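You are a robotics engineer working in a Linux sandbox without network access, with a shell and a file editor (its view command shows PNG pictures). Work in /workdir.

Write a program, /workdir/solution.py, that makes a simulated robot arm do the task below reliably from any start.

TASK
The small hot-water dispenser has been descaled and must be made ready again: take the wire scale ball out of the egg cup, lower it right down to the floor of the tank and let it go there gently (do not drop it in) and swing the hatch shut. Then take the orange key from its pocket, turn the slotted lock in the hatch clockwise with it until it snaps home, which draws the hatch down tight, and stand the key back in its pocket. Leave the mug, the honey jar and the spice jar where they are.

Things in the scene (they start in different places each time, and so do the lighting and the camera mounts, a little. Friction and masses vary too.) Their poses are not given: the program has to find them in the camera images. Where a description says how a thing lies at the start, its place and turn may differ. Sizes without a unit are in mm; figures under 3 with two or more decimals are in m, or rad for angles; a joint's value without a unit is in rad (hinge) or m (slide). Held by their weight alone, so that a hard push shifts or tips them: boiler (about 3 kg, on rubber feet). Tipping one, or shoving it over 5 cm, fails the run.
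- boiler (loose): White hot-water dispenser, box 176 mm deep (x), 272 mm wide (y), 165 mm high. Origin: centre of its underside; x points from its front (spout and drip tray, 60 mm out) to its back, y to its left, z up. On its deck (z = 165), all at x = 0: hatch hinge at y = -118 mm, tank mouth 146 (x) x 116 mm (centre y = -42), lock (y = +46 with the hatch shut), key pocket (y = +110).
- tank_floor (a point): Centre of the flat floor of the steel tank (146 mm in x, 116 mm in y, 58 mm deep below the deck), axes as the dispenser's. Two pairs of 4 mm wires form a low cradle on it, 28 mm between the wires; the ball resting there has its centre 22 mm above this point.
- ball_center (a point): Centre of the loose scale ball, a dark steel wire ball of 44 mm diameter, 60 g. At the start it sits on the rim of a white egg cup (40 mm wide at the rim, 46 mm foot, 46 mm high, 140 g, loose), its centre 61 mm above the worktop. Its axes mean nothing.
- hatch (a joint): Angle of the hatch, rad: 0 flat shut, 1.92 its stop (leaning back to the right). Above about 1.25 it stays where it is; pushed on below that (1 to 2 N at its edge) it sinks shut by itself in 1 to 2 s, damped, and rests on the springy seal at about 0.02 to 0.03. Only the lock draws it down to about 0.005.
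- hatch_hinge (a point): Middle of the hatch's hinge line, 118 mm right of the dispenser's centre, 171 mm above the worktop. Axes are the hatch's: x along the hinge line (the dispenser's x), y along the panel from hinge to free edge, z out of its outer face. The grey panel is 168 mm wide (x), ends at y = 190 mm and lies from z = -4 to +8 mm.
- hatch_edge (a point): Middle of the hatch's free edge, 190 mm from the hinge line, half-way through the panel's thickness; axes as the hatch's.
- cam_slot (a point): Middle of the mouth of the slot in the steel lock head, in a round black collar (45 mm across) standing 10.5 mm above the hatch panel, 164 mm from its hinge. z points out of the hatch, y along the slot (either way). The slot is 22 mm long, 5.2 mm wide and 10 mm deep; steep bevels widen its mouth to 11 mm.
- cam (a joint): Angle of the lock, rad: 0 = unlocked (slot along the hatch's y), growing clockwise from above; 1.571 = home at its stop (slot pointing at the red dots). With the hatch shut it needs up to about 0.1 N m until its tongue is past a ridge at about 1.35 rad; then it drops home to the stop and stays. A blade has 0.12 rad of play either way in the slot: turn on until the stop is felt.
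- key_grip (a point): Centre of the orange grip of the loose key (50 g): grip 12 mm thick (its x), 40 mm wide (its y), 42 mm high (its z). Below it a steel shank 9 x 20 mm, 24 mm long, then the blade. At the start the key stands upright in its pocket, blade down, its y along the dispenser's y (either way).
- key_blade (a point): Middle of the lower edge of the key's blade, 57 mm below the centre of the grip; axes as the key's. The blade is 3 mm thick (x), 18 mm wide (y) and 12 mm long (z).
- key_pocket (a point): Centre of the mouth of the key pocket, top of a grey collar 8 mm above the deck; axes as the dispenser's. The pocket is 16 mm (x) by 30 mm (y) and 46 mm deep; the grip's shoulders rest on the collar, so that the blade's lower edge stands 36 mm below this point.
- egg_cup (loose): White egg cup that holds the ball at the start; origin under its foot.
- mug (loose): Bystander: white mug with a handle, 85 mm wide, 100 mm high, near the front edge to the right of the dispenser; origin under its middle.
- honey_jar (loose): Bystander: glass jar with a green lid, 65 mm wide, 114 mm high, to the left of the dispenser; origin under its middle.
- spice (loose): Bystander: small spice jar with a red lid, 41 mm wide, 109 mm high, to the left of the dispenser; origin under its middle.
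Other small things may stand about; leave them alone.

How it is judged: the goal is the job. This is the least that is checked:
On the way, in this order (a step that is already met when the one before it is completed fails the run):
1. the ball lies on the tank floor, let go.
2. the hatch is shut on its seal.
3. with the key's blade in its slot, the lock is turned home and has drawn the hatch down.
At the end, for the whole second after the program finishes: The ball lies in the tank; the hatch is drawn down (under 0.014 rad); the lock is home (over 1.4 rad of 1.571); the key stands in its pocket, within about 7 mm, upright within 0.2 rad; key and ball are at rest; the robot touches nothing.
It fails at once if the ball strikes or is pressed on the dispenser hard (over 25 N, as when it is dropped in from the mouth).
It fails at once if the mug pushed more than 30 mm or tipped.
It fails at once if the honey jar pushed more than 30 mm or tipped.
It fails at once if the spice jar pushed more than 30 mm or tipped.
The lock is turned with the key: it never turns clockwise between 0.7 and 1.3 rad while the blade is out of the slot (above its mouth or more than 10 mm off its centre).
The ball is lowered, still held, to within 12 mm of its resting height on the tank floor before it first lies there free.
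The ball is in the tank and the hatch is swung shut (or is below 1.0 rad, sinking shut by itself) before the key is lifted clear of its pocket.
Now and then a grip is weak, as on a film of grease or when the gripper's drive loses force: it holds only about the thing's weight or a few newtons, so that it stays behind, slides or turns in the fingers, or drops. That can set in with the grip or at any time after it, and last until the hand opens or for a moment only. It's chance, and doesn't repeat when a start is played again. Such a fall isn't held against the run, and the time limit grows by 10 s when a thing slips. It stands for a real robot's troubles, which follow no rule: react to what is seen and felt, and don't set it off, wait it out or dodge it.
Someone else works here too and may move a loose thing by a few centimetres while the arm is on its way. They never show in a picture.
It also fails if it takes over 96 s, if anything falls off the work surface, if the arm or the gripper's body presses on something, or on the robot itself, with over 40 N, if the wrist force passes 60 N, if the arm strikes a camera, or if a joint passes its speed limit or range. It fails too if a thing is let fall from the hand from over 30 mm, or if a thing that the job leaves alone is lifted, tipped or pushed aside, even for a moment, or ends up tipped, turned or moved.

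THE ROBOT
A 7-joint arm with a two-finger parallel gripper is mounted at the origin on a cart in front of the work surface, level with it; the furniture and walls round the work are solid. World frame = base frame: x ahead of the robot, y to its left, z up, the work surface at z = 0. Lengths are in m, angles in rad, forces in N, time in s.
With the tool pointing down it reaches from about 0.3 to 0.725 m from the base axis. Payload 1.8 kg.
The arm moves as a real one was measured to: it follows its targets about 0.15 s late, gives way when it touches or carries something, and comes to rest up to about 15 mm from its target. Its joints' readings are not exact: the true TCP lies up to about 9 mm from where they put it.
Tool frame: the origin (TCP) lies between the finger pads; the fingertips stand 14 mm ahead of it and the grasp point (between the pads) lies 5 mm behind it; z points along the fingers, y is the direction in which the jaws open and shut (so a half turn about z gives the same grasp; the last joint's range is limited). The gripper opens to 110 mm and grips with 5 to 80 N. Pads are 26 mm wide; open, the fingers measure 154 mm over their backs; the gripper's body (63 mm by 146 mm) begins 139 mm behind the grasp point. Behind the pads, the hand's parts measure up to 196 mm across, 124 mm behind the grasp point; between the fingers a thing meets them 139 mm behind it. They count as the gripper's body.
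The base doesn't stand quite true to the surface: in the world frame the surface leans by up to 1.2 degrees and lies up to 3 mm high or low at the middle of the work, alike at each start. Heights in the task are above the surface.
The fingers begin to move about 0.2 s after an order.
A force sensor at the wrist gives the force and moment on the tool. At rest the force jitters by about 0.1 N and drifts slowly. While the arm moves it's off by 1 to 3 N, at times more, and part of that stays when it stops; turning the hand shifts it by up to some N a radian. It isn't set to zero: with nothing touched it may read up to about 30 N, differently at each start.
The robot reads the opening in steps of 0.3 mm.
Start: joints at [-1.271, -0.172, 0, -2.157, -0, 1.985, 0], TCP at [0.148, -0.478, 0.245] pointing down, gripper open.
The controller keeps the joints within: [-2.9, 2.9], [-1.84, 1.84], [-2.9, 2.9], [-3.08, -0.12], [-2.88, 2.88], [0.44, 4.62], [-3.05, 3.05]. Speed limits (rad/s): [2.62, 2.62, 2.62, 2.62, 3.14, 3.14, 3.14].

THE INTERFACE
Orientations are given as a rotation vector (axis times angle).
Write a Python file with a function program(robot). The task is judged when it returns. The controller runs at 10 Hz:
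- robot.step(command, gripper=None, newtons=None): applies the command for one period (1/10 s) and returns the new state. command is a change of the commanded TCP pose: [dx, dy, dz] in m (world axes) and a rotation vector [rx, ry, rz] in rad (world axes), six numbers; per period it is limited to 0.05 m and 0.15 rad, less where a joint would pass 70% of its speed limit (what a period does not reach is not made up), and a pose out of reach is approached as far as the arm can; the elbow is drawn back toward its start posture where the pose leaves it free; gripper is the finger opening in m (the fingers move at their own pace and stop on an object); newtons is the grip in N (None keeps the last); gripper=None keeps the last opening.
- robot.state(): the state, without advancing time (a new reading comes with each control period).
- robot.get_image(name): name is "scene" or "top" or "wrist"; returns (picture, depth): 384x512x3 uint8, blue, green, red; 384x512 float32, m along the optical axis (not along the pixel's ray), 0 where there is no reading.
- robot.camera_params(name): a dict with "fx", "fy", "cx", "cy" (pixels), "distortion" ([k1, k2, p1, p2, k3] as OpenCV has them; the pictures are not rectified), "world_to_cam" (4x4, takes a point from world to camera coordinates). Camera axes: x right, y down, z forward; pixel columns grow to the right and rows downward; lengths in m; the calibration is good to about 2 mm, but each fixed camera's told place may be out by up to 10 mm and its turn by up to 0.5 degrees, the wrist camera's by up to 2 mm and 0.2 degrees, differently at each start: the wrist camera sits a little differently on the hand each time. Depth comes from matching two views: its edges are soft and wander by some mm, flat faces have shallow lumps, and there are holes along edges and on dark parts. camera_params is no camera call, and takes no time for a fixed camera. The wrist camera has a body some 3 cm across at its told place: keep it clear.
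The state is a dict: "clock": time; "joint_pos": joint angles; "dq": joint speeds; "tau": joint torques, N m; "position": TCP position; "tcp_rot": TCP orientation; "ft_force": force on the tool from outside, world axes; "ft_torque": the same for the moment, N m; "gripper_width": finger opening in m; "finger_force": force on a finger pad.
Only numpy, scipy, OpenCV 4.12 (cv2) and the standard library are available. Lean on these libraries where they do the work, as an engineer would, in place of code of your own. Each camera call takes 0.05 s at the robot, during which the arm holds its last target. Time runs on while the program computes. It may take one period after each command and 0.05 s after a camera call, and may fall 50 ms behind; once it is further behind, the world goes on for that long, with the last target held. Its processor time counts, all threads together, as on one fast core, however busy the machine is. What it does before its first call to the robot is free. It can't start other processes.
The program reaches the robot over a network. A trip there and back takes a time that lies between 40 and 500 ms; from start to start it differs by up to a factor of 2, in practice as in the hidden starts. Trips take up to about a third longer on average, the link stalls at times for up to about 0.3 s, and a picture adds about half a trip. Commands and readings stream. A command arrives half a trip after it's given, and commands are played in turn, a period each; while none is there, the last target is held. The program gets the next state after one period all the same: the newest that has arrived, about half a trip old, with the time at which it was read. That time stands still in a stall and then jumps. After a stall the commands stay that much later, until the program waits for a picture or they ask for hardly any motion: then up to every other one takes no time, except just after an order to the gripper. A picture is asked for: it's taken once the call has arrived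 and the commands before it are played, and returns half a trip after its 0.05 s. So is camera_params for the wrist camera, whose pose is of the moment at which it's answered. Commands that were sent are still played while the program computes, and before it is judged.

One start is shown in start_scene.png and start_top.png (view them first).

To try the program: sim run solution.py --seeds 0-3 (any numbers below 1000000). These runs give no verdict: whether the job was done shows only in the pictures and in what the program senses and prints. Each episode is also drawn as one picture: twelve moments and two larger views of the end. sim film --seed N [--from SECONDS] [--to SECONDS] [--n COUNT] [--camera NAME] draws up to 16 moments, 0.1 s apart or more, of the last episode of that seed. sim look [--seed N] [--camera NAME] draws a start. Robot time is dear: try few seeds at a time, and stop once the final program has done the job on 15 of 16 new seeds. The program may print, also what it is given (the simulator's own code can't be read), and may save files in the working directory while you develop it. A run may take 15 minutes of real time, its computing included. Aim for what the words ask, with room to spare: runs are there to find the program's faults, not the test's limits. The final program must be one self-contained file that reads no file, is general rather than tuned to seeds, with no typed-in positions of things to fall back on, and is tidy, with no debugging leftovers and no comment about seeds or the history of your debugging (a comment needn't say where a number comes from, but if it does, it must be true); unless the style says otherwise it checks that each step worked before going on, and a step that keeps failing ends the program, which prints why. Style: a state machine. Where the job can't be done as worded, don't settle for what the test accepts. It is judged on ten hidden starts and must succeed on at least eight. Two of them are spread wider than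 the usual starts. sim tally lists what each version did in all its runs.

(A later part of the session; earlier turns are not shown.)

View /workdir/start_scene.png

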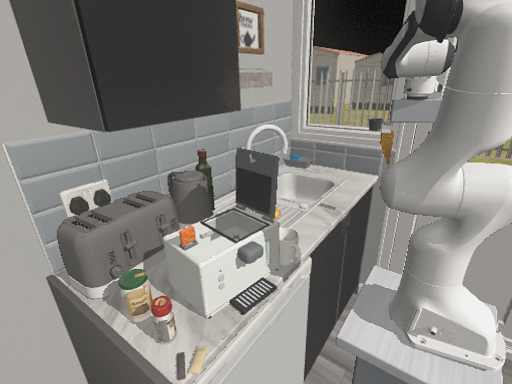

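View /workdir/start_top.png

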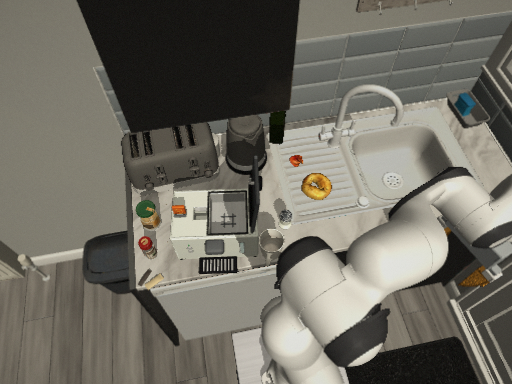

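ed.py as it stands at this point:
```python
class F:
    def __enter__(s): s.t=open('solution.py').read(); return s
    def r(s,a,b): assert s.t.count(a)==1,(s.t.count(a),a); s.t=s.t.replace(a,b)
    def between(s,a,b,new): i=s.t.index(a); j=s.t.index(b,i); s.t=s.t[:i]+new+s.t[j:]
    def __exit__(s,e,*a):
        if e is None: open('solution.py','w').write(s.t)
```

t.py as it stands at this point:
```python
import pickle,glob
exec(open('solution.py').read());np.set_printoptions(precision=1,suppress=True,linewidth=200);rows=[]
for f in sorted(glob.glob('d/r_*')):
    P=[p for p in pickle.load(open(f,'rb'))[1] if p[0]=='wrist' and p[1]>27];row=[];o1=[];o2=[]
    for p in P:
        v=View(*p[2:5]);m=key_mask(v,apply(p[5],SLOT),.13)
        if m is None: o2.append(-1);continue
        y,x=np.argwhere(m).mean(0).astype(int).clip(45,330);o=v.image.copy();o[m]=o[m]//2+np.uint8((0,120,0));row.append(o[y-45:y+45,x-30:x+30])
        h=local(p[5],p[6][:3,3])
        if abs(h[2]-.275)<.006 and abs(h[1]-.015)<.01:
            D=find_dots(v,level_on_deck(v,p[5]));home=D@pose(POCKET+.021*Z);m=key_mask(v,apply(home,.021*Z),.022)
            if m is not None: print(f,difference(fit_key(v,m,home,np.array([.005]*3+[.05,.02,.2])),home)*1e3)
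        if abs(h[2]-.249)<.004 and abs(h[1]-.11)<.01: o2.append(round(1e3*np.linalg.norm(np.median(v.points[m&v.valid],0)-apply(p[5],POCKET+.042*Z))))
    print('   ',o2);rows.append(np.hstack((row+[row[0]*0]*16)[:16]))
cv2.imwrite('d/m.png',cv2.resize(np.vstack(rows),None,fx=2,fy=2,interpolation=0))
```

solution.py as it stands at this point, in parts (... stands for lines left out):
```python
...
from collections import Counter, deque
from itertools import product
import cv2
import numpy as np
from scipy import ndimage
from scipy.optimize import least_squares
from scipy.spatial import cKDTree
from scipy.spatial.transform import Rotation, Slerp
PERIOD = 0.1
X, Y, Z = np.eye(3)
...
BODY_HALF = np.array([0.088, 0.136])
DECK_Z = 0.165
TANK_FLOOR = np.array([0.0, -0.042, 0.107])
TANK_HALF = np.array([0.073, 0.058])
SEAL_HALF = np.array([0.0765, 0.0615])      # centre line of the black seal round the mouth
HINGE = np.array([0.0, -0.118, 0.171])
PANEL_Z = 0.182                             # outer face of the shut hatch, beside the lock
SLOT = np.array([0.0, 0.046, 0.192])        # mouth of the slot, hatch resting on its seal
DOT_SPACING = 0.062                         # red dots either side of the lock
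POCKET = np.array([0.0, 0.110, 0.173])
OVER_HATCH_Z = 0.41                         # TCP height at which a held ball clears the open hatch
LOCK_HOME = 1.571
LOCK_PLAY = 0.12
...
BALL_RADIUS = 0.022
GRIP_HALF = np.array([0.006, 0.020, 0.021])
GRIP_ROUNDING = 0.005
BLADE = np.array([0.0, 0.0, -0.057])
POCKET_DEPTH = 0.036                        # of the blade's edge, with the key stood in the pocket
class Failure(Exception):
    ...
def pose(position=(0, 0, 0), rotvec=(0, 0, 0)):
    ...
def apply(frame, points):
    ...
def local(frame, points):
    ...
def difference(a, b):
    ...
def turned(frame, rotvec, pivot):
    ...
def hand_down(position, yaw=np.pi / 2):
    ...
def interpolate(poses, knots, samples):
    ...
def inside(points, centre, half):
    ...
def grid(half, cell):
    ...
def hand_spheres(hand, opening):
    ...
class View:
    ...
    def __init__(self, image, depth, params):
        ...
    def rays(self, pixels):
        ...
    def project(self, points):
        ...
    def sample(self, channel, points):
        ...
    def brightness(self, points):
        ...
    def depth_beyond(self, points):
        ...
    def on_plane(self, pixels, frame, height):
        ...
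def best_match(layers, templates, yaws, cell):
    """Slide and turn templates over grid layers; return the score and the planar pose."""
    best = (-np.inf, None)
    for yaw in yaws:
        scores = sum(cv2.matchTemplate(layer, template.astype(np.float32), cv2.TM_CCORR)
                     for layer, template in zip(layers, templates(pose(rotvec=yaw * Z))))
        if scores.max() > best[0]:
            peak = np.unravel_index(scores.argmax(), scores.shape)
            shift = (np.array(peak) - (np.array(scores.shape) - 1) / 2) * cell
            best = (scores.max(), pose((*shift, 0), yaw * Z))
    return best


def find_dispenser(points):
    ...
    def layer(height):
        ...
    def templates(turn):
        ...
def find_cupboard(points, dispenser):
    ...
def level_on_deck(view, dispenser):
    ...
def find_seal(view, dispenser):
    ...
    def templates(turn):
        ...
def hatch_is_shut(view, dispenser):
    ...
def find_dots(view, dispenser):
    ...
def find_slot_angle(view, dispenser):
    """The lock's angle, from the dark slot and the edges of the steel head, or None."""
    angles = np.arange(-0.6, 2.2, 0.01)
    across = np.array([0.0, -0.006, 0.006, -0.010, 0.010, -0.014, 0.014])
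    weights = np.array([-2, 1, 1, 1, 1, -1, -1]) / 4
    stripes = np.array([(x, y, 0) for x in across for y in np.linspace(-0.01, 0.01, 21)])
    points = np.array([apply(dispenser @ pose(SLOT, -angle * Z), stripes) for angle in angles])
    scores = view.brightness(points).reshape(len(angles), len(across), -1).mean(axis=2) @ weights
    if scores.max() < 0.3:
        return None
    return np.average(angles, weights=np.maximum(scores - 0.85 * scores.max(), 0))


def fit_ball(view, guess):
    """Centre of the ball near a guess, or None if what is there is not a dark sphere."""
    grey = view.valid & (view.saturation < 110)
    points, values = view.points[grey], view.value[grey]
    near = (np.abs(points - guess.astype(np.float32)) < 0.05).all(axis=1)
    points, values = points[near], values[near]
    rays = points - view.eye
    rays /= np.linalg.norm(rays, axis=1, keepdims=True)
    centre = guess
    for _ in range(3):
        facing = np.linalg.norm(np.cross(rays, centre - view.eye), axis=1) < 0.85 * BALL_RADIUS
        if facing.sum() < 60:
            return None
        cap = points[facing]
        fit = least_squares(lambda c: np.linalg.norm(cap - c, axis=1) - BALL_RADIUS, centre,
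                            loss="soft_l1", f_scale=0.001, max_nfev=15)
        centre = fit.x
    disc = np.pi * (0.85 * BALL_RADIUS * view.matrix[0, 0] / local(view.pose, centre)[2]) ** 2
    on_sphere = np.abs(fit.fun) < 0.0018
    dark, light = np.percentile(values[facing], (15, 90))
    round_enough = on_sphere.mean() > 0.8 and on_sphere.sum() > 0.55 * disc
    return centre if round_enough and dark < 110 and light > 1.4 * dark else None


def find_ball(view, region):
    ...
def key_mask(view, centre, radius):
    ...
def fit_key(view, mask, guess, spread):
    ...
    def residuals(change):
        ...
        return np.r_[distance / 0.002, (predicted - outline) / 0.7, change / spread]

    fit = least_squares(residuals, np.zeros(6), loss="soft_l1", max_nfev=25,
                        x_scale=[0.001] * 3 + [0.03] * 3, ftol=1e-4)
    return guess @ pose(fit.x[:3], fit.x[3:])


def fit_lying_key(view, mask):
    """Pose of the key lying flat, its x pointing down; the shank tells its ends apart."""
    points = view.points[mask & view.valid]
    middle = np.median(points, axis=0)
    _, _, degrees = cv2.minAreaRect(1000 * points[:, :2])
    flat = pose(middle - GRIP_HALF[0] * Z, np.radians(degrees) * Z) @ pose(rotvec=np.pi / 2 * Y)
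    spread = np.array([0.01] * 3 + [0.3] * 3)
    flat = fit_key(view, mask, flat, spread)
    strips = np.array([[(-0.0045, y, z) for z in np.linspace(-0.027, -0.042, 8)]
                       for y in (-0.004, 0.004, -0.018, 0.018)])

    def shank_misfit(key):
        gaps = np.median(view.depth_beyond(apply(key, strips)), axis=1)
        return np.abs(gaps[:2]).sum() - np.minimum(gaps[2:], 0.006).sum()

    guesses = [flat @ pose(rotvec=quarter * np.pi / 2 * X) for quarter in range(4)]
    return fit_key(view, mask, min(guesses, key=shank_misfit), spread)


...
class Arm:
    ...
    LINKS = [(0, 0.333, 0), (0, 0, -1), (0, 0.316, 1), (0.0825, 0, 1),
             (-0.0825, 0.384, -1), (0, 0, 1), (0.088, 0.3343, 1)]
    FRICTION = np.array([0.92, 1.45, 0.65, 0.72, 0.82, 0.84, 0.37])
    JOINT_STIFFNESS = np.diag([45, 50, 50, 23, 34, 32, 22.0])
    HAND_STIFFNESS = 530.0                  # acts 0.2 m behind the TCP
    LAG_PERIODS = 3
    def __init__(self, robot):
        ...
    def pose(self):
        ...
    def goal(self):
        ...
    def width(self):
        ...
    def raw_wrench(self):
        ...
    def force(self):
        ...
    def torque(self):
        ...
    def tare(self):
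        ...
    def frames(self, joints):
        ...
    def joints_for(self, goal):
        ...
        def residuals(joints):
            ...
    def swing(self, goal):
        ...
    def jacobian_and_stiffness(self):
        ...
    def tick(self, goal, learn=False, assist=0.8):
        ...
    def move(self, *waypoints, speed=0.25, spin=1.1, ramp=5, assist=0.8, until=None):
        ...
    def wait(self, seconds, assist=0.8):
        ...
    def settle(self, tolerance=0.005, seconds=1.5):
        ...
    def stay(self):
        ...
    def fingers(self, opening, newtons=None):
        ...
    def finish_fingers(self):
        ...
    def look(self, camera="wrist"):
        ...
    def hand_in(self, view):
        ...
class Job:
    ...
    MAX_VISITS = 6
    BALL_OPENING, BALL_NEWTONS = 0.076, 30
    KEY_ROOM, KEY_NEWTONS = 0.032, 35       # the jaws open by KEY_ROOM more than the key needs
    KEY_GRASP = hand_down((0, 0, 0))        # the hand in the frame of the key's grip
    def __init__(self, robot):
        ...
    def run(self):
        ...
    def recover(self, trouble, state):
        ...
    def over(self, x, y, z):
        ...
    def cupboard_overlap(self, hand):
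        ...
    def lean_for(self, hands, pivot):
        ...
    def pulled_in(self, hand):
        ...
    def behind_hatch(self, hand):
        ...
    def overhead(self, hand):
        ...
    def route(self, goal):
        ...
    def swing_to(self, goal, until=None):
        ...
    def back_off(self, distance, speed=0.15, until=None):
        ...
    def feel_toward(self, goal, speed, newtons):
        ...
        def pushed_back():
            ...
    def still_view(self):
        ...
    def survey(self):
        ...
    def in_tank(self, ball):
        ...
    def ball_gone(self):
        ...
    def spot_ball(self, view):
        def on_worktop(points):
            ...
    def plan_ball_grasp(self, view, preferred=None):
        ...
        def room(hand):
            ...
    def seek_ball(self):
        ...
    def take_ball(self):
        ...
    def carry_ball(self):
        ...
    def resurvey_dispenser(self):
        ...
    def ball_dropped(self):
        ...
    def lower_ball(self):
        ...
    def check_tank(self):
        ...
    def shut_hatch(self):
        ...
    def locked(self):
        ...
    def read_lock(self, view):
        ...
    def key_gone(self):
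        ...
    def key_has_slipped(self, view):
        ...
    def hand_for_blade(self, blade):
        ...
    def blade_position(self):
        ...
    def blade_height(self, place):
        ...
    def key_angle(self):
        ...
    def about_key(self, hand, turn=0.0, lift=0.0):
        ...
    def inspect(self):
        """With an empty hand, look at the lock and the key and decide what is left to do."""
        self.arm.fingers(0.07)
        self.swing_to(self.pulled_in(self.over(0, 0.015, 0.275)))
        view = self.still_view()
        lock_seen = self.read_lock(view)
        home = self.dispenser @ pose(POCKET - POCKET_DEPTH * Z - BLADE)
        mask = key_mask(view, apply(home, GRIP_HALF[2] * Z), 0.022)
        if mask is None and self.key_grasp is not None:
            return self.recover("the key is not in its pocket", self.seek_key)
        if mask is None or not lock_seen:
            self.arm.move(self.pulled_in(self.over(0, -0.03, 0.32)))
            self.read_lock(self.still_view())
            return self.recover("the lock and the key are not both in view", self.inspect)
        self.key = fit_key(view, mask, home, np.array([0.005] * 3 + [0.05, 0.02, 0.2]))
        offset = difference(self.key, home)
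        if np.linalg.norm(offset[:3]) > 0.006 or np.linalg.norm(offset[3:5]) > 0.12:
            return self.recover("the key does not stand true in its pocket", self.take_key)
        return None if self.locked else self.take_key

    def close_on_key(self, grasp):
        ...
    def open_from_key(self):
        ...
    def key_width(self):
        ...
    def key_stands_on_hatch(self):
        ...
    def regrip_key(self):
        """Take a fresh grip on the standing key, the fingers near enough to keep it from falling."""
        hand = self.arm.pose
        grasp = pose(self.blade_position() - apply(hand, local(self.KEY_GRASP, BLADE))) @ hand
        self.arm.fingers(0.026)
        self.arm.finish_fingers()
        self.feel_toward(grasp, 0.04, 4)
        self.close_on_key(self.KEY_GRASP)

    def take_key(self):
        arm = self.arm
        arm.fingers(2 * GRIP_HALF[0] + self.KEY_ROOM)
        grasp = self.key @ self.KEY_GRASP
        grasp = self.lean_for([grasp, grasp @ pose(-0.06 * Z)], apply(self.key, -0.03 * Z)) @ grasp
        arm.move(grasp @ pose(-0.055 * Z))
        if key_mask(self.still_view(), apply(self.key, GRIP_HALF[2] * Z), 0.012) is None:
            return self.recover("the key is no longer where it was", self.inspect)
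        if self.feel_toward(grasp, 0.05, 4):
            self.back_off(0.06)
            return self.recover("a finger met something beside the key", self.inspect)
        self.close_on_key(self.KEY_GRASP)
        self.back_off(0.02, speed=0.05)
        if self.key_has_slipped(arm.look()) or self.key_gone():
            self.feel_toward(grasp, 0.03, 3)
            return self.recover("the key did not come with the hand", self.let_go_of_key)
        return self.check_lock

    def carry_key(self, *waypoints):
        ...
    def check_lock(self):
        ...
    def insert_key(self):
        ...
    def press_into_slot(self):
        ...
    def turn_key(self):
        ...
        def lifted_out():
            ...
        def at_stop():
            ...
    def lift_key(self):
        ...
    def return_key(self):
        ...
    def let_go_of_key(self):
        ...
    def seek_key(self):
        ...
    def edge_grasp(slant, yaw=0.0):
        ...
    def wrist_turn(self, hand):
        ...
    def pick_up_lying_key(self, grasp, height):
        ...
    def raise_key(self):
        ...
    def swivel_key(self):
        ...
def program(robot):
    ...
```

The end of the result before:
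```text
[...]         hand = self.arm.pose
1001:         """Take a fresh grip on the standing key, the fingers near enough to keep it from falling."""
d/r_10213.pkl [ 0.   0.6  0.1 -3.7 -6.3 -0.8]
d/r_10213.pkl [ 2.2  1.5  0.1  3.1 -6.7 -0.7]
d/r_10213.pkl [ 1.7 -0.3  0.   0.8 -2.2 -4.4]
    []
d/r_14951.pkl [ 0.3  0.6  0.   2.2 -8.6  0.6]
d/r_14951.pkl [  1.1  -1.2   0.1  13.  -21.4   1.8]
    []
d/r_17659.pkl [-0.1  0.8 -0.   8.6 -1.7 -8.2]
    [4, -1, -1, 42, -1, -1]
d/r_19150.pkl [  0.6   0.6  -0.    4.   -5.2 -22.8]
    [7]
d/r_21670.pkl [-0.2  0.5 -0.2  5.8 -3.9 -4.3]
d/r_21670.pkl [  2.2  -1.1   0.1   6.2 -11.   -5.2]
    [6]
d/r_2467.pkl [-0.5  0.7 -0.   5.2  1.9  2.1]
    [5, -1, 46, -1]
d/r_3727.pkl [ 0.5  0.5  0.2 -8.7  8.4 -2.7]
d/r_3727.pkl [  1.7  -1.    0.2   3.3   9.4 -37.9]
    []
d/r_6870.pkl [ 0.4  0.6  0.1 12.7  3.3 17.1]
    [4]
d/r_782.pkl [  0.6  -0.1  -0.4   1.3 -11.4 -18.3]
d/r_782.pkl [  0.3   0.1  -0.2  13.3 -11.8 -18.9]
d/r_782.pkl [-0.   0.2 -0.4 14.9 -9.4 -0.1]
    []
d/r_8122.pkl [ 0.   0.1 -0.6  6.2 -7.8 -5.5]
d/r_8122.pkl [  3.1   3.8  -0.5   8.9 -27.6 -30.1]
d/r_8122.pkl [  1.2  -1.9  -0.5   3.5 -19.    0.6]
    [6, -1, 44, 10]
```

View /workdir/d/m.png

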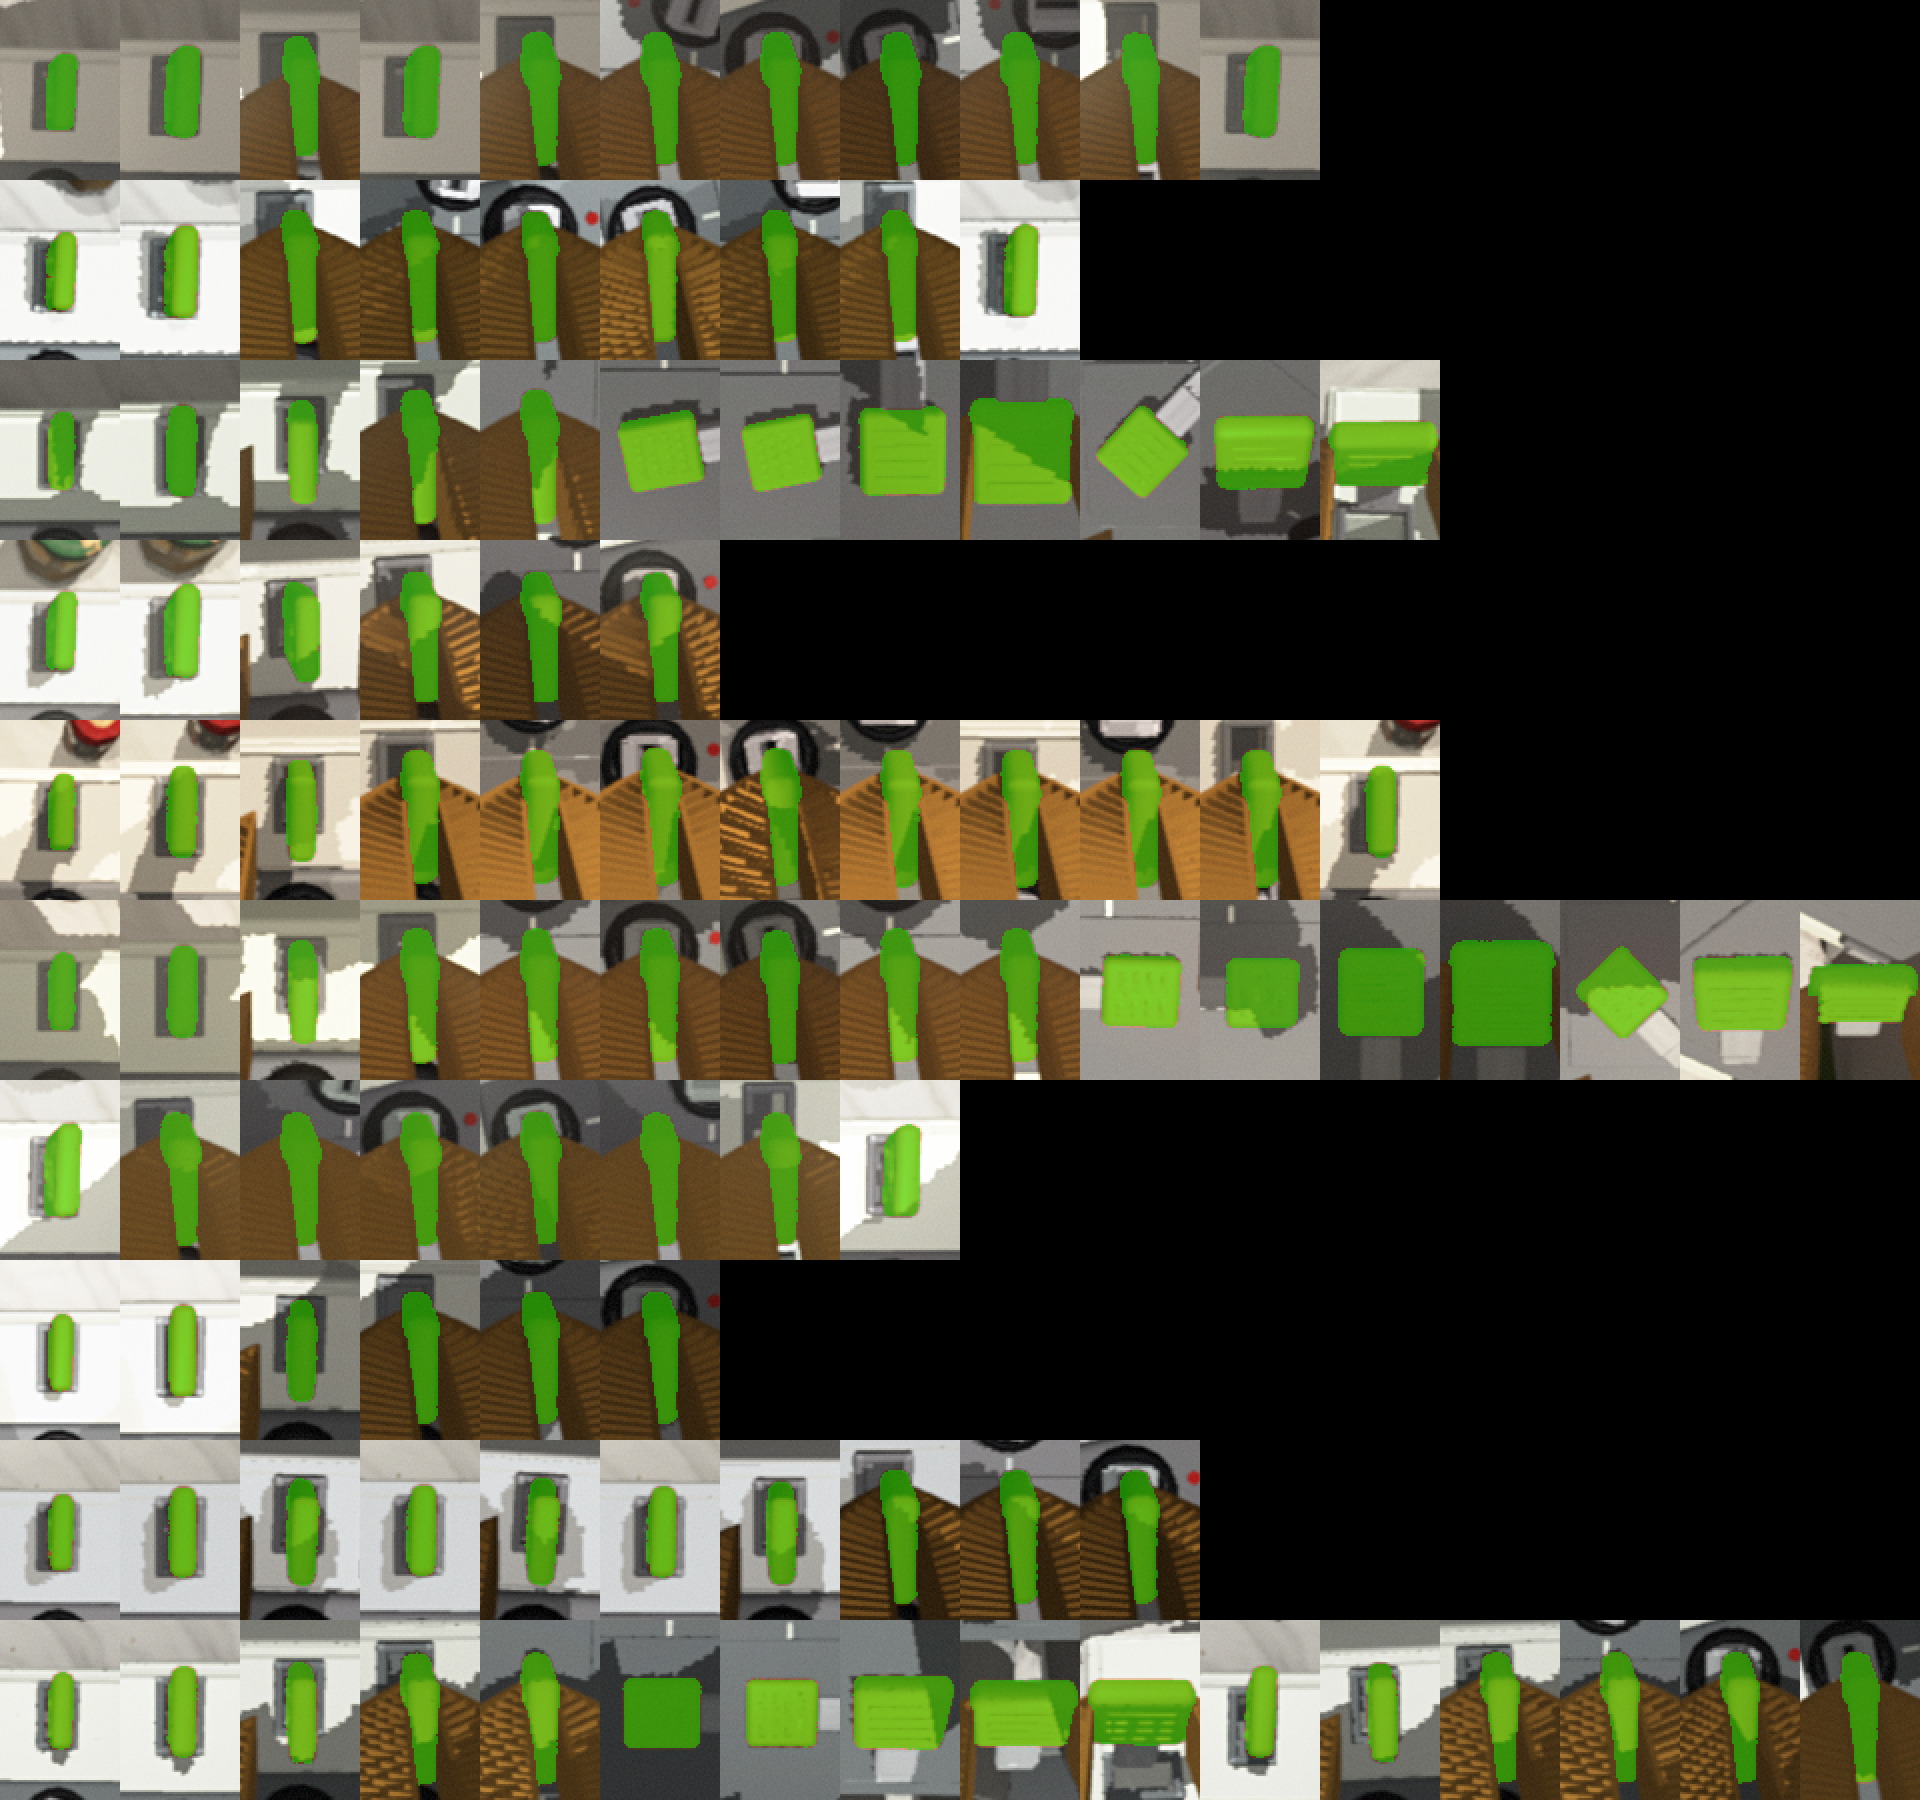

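```bash
cd /workdir; python3 - <<'E'
from ed import F
with F() as f:
    f.r("the fingers near enough to keep it from falling","the fingers near enough to keep it up")
    f.r('''        if key_mask(self.still_view(), apply(self.key, GRIP_HALF[2] * Z), 0.012) is None:
''','''        key = find_standing_key(self.still_view(), self.key)
        if key is None or np.linalg.norm(key[:3, 3] - self.key[:3, 3]) > 0.006:
''')
    f.r("        mask = key_mask(view, apply(home, GRIP_HALF[2] * Z), 0.022)\n        if mask is None and","        self.key = find_standing_key(view, home)\n        if self.key is None and")
    f.r("if mask is None or not lock_seen","if self.key is None or not lock_seen")
    f.r("        self.key = fit_key(view, mask, home, np.array([0.005] * 3 + [0.05, 0.02, 0.2]))\n","")
    f.r("def fit_lying_key(",'''def find_standing_key(view, guess):
    """Pose of the key standing close to a guess, or None."""
    mask = key_mask(view, apply(guess, 0.015 * Z), 0.022)
    spread = np.array([0.005] * 3 + [0.05, 0.02, 0.2])
    return None if mask is None else fit_key(view, mask, guess, spread)


def fit_lying_key(''')
E
cat > t.py <<'E'
import pickle,glob
L={}
s=open('solution.py').read()
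s=s.replace("    return centre if round_enough","    if round_enough: L.setdefault('ball',[]).append([dark,light/dark,on_sphere.mean(),on_sphere.sum()/disc])\n    return centre if round_enough").replace("    if scores.max() < 0.3:","    L.setdefault('slot',[]).append(scores.max())\n    if scores.max() < 0.3:").replace("    return best\n","    L.setdefault('m%d'%len(layers),[]).append(best[0])\n    return best\n")
exec(s);np.set_printoptions(precision=2,suppress=True,linewidth=200)
for f in sorted(glob.glob('d/r_*')):
    A=pickle.load(open(f,'rb'))[1];v=View(*A[0][2:5]);find_dispenser(v.points[v.valid]);P=A[2:]
    for i in (0,1,2,4,5):
        if find_ball(View(*P[i][2:5]),lambda p:(p[:,2]>0)&(p[:,2]<.21)&(np.hypot(p[:,0],p[:,1])<.75)) is None: print('miss',f,i)
    find_seal(View(*P[3][2:5]),P[3][5]);v=View(*P[7][2:5]);find_slot_angle(v,find_dots(v,level_on_deck(v,P[7][5])))
for k,v in L.items(): print(k,len(v),np.min(v,0),np.max(v,0))
E
python3 t.py
```

```text
m2 10 0.70884246 0.85761625
ball 50 [28.    1.5   0.91  0.81] [81.    3.8   1.    1.09]
m1 10 0.5526265 0.85699093
slot 10 0.6643756031990051 1.7463236451148987
```

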